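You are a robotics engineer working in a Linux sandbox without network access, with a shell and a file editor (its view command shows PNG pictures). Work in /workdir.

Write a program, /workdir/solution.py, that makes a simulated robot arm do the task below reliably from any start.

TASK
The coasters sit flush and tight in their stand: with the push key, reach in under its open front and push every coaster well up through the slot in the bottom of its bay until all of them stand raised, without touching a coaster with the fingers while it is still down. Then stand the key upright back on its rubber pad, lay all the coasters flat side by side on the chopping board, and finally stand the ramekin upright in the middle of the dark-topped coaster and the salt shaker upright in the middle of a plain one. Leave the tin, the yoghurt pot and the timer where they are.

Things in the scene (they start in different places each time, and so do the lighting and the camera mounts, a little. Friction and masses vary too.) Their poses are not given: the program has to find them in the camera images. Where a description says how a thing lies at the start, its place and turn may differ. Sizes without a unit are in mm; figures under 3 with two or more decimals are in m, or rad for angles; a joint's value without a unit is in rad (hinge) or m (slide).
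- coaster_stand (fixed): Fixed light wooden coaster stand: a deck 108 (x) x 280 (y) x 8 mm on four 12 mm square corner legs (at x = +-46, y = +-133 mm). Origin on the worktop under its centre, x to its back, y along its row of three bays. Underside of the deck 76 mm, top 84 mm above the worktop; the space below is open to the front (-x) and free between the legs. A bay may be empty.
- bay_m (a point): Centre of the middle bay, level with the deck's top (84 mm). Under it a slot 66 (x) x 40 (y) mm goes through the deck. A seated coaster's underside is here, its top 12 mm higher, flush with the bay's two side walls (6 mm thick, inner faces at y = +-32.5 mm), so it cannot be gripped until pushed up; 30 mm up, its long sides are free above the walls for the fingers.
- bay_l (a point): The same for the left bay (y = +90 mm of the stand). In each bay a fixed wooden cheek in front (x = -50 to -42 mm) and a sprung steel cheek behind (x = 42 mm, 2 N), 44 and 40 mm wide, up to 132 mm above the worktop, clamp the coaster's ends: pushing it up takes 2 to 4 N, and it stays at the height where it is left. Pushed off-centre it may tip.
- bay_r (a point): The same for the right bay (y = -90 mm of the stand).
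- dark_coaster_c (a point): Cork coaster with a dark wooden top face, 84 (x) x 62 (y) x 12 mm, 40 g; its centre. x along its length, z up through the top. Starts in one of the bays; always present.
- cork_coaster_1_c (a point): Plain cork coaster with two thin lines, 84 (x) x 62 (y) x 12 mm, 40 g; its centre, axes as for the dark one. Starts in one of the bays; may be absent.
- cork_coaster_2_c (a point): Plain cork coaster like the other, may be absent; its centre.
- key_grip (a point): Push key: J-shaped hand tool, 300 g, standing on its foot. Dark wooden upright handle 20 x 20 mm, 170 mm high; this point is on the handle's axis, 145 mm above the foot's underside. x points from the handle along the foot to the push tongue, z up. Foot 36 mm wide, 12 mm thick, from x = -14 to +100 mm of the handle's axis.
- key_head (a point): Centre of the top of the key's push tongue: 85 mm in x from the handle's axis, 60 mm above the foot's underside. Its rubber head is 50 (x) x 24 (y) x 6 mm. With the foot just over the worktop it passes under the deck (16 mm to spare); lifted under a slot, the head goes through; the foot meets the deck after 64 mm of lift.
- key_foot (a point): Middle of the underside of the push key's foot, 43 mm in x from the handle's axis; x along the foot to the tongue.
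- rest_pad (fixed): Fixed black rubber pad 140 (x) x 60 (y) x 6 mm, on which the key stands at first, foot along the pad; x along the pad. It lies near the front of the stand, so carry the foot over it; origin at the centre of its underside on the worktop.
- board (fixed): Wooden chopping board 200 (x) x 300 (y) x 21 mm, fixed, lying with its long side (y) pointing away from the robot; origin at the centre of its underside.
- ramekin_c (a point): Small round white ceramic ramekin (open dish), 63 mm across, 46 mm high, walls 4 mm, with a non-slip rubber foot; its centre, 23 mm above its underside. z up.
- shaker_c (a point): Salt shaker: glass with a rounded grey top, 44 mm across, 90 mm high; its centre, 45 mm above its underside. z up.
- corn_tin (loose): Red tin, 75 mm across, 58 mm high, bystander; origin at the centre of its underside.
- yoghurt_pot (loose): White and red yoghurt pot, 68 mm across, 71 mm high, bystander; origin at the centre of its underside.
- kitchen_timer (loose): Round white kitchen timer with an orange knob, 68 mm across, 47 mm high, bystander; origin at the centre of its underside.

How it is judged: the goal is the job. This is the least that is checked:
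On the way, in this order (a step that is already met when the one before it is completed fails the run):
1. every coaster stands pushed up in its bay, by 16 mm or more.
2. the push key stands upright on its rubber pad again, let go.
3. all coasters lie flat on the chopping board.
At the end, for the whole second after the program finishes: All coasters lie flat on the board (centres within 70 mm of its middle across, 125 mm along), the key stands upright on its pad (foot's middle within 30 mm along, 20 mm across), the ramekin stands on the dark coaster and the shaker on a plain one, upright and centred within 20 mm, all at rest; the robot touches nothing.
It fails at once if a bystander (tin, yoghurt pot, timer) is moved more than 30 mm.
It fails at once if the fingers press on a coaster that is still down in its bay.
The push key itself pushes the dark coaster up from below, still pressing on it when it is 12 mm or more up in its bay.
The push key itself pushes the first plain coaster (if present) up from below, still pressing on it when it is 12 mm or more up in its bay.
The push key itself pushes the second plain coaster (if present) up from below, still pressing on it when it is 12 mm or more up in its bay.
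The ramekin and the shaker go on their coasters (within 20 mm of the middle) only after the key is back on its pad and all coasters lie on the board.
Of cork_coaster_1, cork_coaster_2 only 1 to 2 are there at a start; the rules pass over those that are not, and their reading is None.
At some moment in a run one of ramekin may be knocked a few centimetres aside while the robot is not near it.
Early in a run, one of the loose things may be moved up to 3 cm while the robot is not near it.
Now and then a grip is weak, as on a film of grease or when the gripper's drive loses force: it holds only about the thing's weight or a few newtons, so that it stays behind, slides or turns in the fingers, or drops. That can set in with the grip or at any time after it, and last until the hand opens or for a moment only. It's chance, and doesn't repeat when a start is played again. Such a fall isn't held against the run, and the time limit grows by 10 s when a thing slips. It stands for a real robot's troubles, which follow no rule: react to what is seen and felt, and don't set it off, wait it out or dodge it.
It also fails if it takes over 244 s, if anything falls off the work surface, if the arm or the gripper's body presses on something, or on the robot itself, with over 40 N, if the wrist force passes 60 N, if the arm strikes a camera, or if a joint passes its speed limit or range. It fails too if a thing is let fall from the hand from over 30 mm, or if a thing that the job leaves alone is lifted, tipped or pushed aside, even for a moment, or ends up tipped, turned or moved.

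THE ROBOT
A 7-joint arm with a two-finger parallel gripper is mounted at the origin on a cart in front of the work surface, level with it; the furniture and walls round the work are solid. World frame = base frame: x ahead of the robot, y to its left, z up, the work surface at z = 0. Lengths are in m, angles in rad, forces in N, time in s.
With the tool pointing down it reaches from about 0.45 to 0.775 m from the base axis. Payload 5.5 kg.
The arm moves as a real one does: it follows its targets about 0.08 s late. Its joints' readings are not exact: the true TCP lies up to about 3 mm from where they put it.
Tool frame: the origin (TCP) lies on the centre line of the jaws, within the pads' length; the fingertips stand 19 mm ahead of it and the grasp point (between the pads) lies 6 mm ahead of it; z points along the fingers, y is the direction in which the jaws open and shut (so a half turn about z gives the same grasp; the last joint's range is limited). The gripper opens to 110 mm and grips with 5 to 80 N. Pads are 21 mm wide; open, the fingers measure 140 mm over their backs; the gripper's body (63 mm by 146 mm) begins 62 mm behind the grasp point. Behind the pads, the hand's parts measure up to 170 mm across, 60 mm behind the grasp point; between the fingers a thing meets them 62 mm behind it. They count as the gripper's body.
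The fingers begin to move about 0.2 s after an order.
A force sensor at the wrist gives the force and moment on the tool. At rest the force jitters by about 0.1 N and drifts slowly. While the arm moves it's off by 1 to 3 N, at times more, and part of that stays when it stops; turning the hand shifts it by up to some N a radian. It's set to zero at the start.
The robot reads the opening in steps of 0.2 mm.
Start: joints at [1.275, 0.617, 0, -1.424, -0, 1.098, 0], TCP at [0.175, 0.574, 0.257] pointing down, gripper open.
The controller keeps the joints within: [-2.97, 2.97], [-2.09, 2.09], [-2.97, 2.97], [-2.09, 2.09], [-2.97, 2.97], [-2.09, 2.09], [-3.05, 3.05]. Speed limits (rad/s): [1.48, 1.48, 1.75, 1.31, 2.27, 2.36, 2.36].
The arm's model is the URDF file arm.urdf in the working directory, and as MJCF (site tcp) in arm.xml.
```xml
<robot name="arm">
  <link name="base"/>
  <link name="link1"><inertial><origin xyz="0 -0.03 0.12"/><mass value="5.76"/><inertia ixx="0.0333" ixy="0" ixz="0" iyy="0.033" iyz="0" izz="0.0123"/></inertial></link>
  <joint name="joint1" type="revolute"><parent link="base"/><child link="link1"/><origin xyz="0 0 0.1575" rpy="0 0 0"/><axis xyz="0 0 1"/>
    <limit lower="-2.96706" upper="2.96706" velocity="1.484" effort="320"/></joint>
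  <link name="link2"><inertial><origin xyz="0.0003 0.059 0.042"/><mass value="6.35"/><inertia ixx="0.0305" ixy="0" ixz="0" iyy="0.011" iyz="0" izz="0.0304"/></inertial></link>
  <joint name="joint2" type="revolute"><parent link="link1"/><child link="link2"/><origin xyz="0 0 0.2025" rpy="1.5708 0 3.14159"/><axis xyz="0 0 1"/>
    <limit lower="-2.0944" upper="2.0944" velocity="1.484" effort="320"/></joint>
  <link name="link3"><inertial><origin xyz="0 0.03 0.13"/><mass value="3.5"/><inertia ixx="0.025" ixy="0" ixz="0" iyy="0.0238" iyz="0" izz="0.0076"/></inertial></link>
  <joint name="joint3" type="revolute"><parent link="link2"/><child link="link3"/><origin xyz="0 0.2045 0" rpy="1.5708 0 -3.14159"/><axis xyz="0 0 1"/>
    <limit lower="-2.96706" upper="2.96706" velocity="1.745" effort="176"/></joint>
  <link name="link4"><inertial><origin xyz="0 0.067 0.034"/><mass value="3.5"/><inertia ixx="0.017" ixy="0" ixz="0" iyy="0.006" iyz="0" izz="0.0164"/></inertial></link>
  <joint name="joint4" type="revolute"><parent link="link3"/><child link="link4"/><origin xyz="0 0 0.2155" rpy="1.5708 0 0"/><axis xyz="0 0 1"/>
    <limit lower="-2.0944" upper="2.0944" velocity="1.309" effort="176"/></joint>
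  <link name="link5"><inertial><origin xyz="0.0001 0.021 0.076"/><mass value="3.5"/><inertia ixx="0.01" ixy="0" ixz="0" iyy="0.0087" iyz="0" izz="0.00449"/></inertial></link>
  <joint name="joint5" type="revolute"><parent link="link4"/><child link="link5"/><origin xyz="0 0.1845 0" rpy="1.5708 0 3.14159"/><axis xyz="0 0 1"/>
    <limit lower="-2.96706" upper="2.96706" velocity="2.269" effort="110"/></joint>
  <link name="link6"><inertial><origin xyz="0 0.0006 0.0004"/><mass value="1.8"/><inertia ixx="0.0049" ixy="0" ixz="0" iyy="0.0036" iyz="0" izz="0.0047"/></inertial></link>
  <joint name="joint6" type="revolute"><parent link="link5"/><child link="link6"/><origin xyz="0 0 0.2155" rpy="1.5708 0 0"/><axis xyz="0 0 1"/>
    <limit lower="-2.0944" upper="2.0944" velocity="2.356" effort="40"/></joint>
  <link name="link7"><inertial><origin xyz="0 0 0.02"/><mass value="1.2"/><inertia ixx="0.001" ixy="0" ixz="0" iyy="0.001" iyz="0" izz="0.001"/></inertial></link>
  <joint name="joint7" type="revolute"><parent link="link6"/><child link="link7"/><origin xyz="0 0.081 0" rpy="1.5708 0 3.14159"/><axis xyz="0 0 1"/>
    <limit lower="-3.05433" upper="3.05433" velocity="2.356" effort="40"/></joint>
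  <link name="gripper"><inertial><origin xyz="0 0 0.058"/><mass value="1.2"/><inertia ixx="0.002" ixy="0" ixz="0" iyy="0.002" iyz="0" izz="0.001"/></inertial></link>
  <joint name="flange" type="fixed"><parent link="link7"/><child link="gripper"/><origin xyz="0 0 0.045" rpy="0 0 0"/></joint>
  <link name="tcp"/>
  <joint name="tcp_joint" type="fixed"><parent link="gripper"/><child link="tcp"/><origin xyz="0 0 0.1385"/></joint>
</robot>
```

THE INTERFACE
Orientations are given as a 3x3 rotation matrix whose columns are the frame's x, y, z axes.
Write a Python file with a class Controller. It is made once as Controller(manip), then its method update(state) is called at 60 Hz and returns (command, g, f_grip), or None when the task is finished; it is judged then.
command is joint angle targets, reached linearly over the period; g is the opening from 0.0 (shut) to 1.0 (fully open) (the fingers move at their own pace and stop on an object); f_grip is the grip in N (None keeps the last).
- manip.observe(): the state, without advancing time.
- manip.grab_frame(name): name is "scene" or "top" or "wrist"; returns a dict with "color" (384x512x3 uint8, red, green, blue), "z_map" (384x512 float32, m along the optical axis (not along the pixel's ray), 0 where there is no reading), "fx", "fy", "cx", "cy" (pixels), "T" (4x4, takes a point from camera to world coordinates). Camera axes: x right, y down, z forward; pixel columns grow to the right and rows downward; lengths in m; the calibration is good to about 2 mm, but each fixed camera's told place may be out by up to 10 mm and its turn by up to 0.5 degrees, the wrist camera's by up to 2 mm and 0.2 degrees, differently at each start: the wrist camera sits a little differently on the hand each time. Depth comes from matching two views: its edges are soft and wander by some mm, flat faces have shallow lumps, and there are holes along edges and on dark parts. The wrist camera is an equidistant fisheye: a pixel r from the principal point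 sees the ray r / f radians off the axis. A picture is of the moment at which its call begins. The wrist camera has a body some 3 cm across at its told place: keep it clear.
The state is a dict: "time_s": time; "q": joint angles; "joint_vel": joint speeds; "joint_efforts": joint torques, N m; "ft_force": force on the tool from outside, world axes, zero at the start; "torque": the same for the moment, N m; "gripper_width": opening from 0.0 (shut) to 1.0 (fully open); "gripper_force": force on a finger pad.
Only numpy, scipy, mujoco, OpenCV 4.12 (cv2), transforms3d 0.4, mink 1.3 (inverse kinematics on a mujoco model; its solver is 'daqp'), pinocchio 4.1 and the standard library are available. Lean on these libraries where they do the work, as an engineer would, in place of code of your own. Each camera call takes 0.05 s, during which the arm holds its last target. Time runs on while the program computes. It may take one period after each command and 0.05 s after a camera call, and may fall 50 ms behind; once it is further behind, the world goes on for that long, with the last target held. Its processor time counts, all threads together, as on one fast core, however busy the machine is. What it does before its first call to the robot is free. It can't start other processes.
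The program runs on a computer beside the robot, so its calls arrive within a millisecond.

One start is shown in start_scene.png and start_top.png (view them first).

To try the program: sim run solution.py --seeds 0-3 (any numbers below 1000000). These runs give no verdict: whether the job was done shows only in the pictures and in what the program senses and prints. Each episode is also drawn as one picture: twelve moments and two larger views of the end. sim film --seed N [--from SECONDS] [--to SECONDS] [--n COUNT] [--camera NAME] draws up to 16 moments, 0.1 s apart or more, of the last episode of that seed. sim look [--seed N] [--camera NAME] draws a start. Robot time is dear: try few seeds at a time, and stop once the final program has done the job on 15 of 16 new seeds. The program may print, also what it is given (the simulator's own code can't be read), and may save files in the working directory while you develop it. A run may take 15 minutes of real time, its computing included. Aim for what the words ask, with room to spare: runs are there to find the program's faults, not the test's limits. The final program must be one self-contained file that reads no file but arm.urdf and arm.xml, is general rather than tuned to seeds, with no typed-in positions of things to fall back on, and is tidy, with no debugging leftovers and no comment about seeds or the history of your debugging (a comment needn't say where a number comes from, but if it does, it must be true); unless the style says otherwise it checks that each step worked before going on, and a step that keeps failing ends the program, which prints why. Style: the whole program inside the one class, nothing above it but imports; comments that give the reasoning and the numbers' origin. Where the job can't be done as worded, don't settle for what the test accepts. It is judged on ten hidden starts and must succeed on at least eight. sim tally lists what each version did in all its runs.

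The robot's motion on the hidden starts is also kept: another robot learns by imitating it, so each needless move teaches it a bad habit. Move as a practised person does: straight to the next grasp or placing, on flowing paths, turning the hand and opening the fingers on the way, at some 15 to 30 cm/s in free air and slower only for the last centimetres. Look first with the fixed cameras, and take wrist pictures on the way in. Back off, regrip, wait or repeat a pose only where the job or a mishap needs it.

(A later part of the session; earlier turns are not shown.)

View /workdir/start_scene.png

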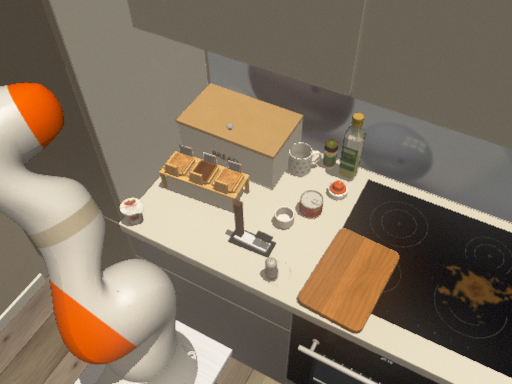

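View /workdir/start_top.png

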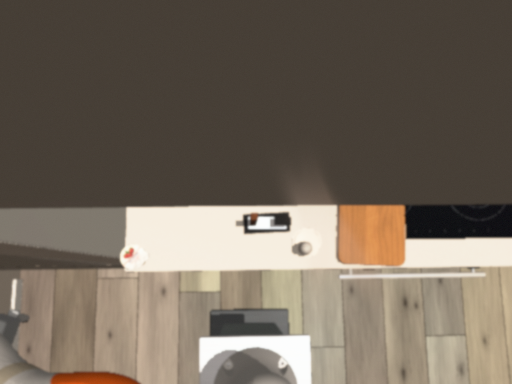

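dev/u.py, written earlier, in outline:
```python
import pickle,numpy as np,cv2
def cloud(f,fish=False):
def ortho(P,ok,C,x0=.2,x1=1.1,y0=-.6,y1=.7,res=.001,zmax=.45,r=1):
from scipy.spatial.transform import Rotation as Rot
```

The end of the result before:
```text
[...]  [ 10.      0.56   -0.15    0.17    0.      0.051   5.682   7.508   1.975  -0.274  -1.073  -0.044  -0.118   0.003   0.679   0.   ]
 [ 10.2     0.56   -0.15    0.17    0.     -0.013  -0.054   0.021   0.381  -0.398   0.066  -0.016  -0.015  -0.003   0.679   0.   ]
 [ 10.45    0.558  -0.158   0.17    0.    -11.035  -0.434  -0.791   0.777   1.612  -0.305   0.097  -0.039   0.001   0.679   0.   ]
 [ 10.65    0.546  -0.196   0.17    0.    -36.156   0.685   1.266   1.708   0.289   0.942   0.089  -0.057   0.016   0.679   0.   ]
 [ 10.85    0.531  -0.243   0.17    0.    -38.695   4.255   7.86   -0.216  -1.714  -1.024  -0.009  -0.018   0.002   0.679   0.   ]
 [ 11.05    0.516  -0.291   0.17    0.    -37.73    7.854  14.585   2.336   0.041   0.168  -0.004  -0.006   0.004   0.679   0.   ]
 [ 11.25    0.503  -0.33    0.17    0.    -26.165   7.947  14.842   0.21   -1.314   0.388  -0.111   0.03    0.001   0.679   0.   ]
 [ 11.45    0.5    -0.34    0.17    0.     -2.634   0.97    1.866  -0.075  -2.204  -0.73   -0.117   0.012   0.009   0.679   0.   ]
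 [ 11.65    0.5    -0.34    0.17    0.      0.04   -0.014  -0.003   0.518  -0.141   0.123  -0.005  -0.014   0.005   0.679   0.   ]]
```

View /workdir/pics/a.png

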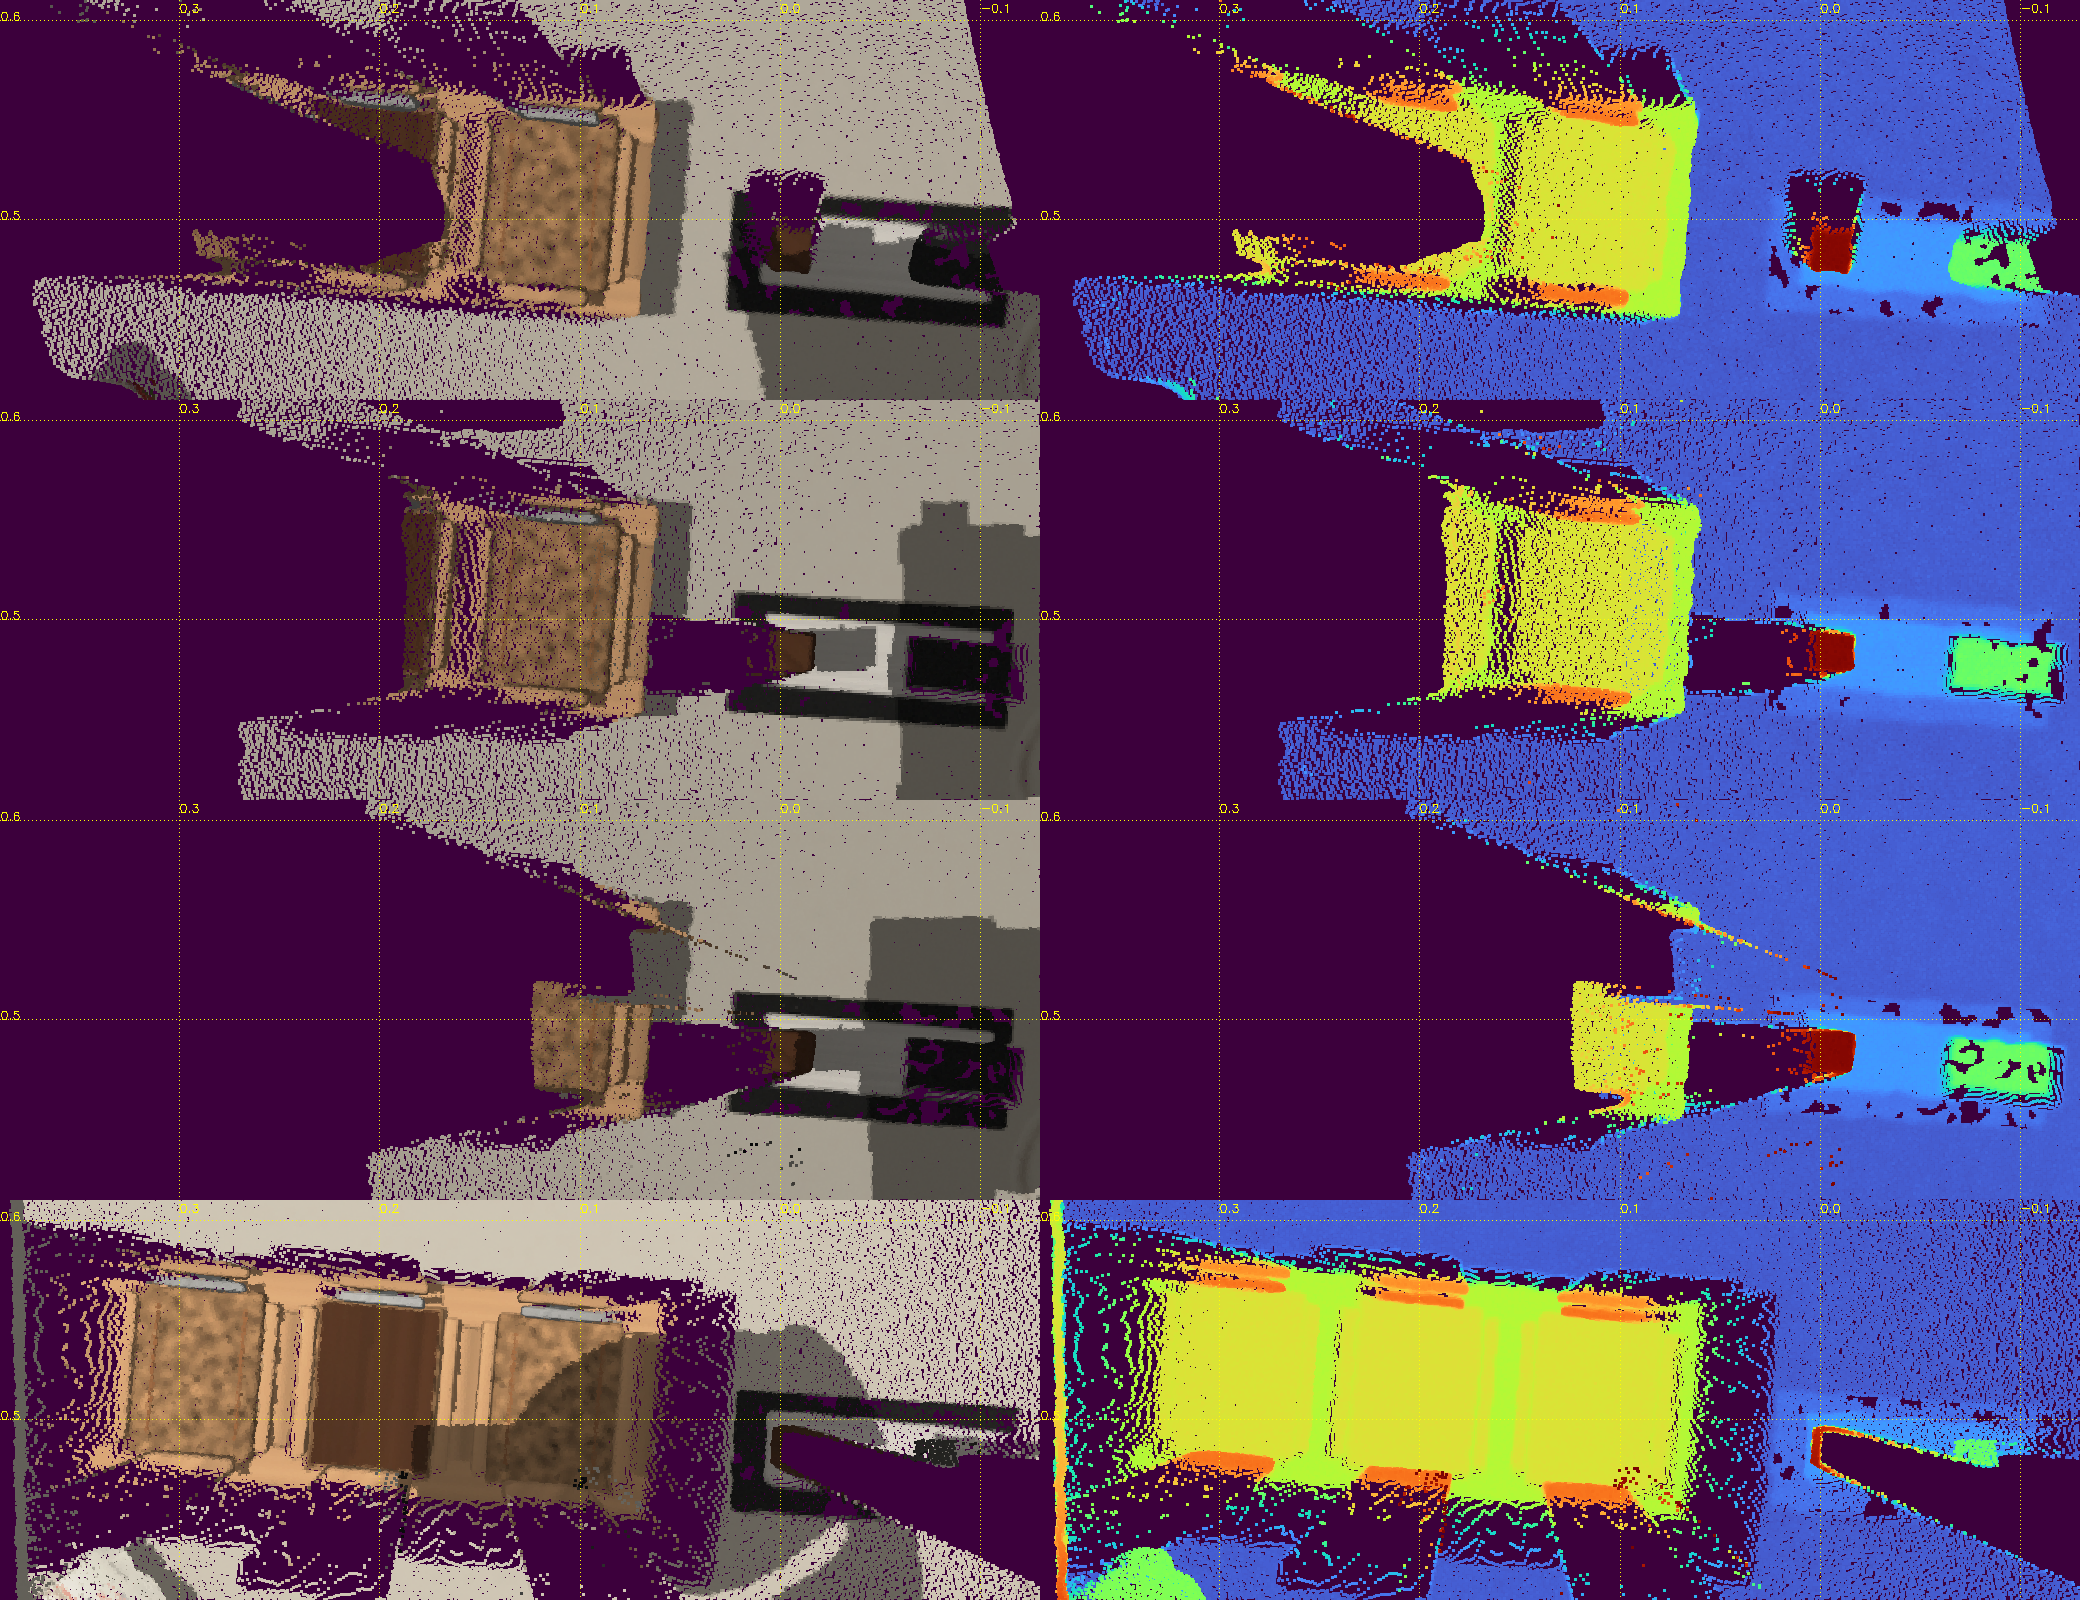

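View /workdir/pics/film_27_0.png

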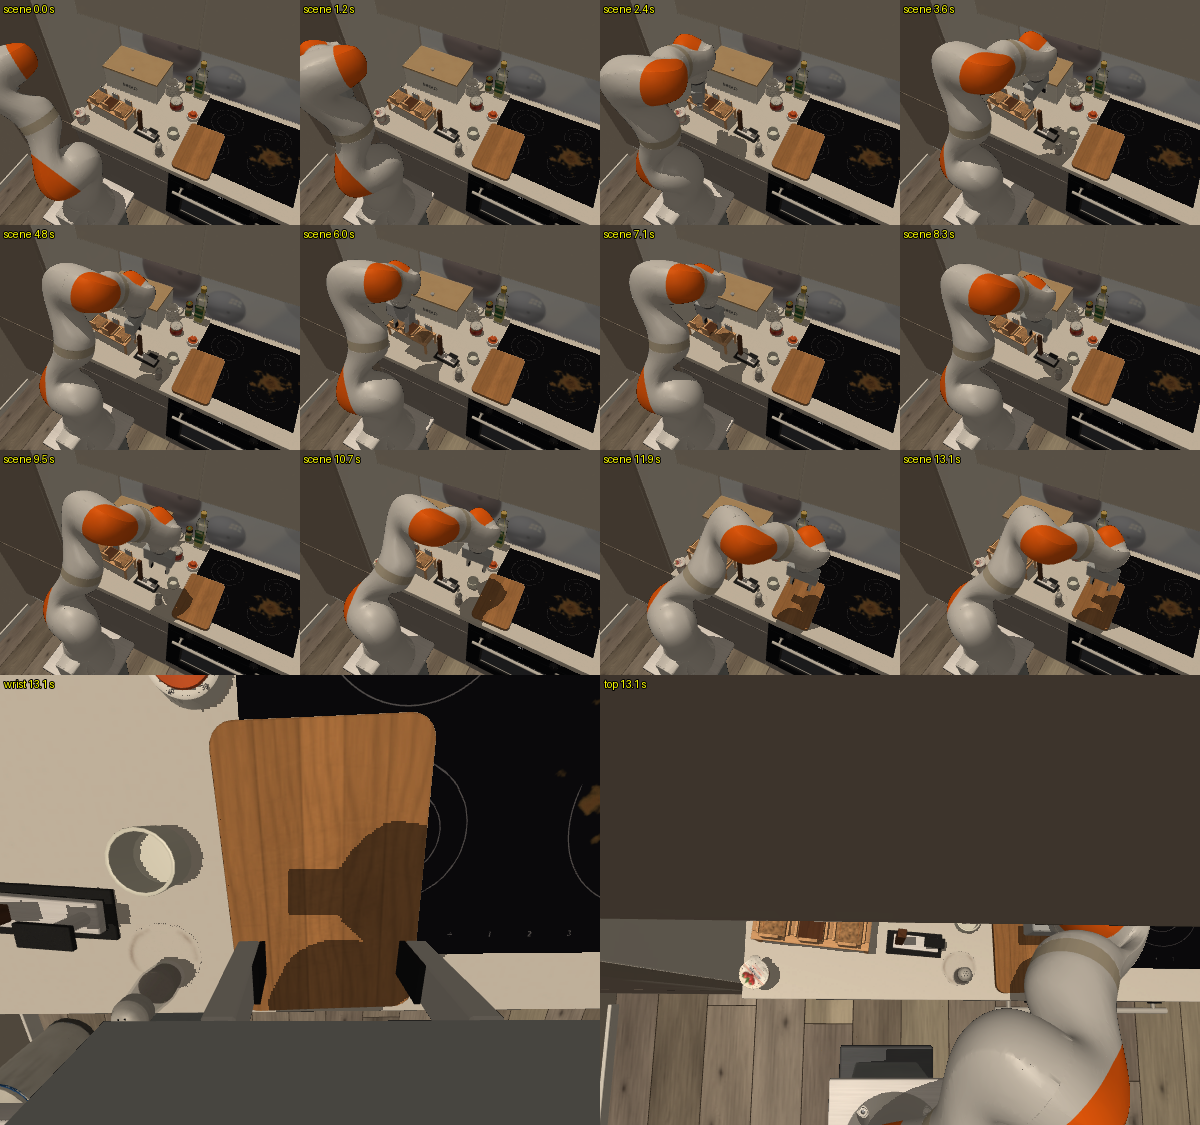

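```bash
cd /workdir/dev; python3 - <<'E'
from u import *
ims=[]
for s in range(24):
    d=pickle.load(open(f'../data/s{s}.pkl','rb'))
    f,c=level(d['scene']);f['z_map']=cv2.medianBlur(f['z_map'],3);P,ok=cloud(f);z=f['z_map']
    g=(cv2.dilate(z,np.ones((3,3)))-cv2.erode(z,np.ones((3,3))))/2/(z/f['fx']+1e-9)
    k=ok&(g<4)&(P[...,2]>.027)&(P[...,2]<.3)
    p=P[k];res=.004;H=np.zeros((140,230),np.float32)
    i=((.84-p[:,0])/res).astype(int);j=((.42-p[:,1])/res).astype(int);m=(i>=0)&(i<140)&(j>=0)&(j<230)
    np.maximum.at(H,(i[m],j[m]),p[m,2])
    im=cv2.applyColorMap(np.clip(H/.18*255,0,255).astype(np.uint8),cv2.COLORMAP_TURBO);im[H==0]=0
    im=cv2.resize(im[:,:180],None,fx=2.6,fy=2.6,interpolation=0);cv2.putText(im,str(s),(30,40),0,.8,(255,255,255),2);ims.append(im)
cv2.imwrite('../pics/a.png',np.vstack([np.hstack(ims[i*4:i*4+4]) for i in range(6)]))
E
```

View /workdir/pics/a.png

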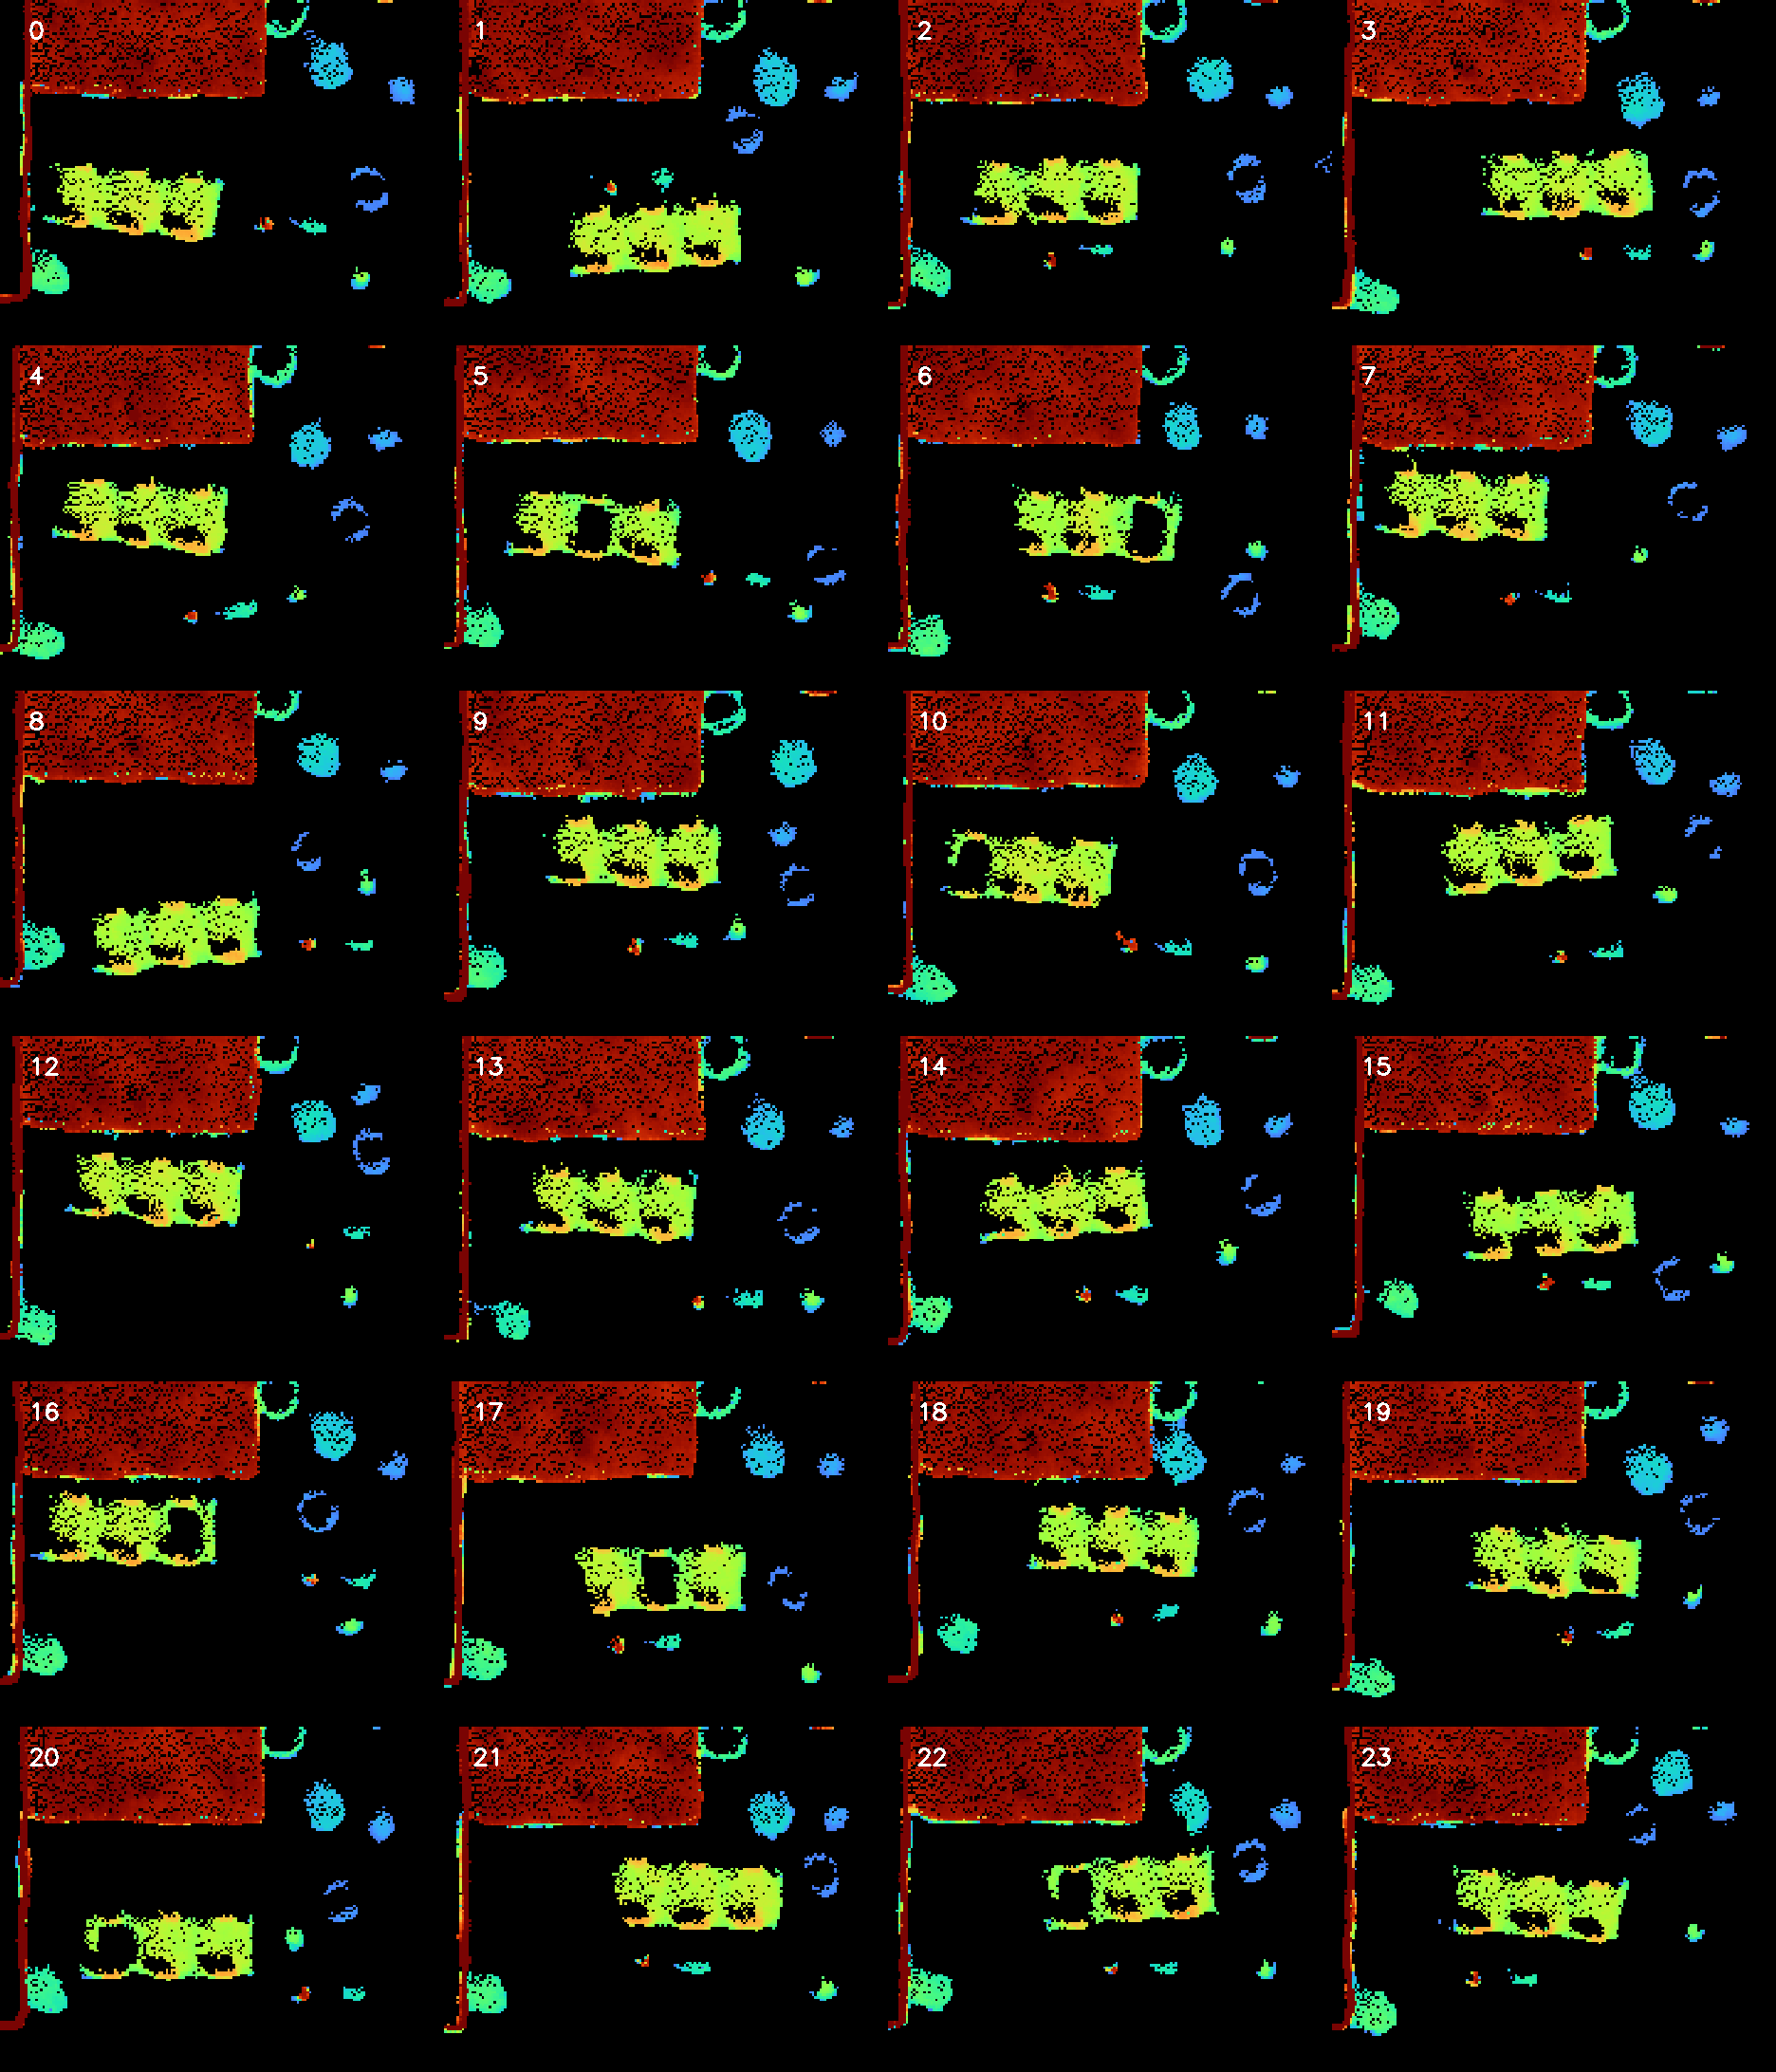

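View /workdir/pics/a.png

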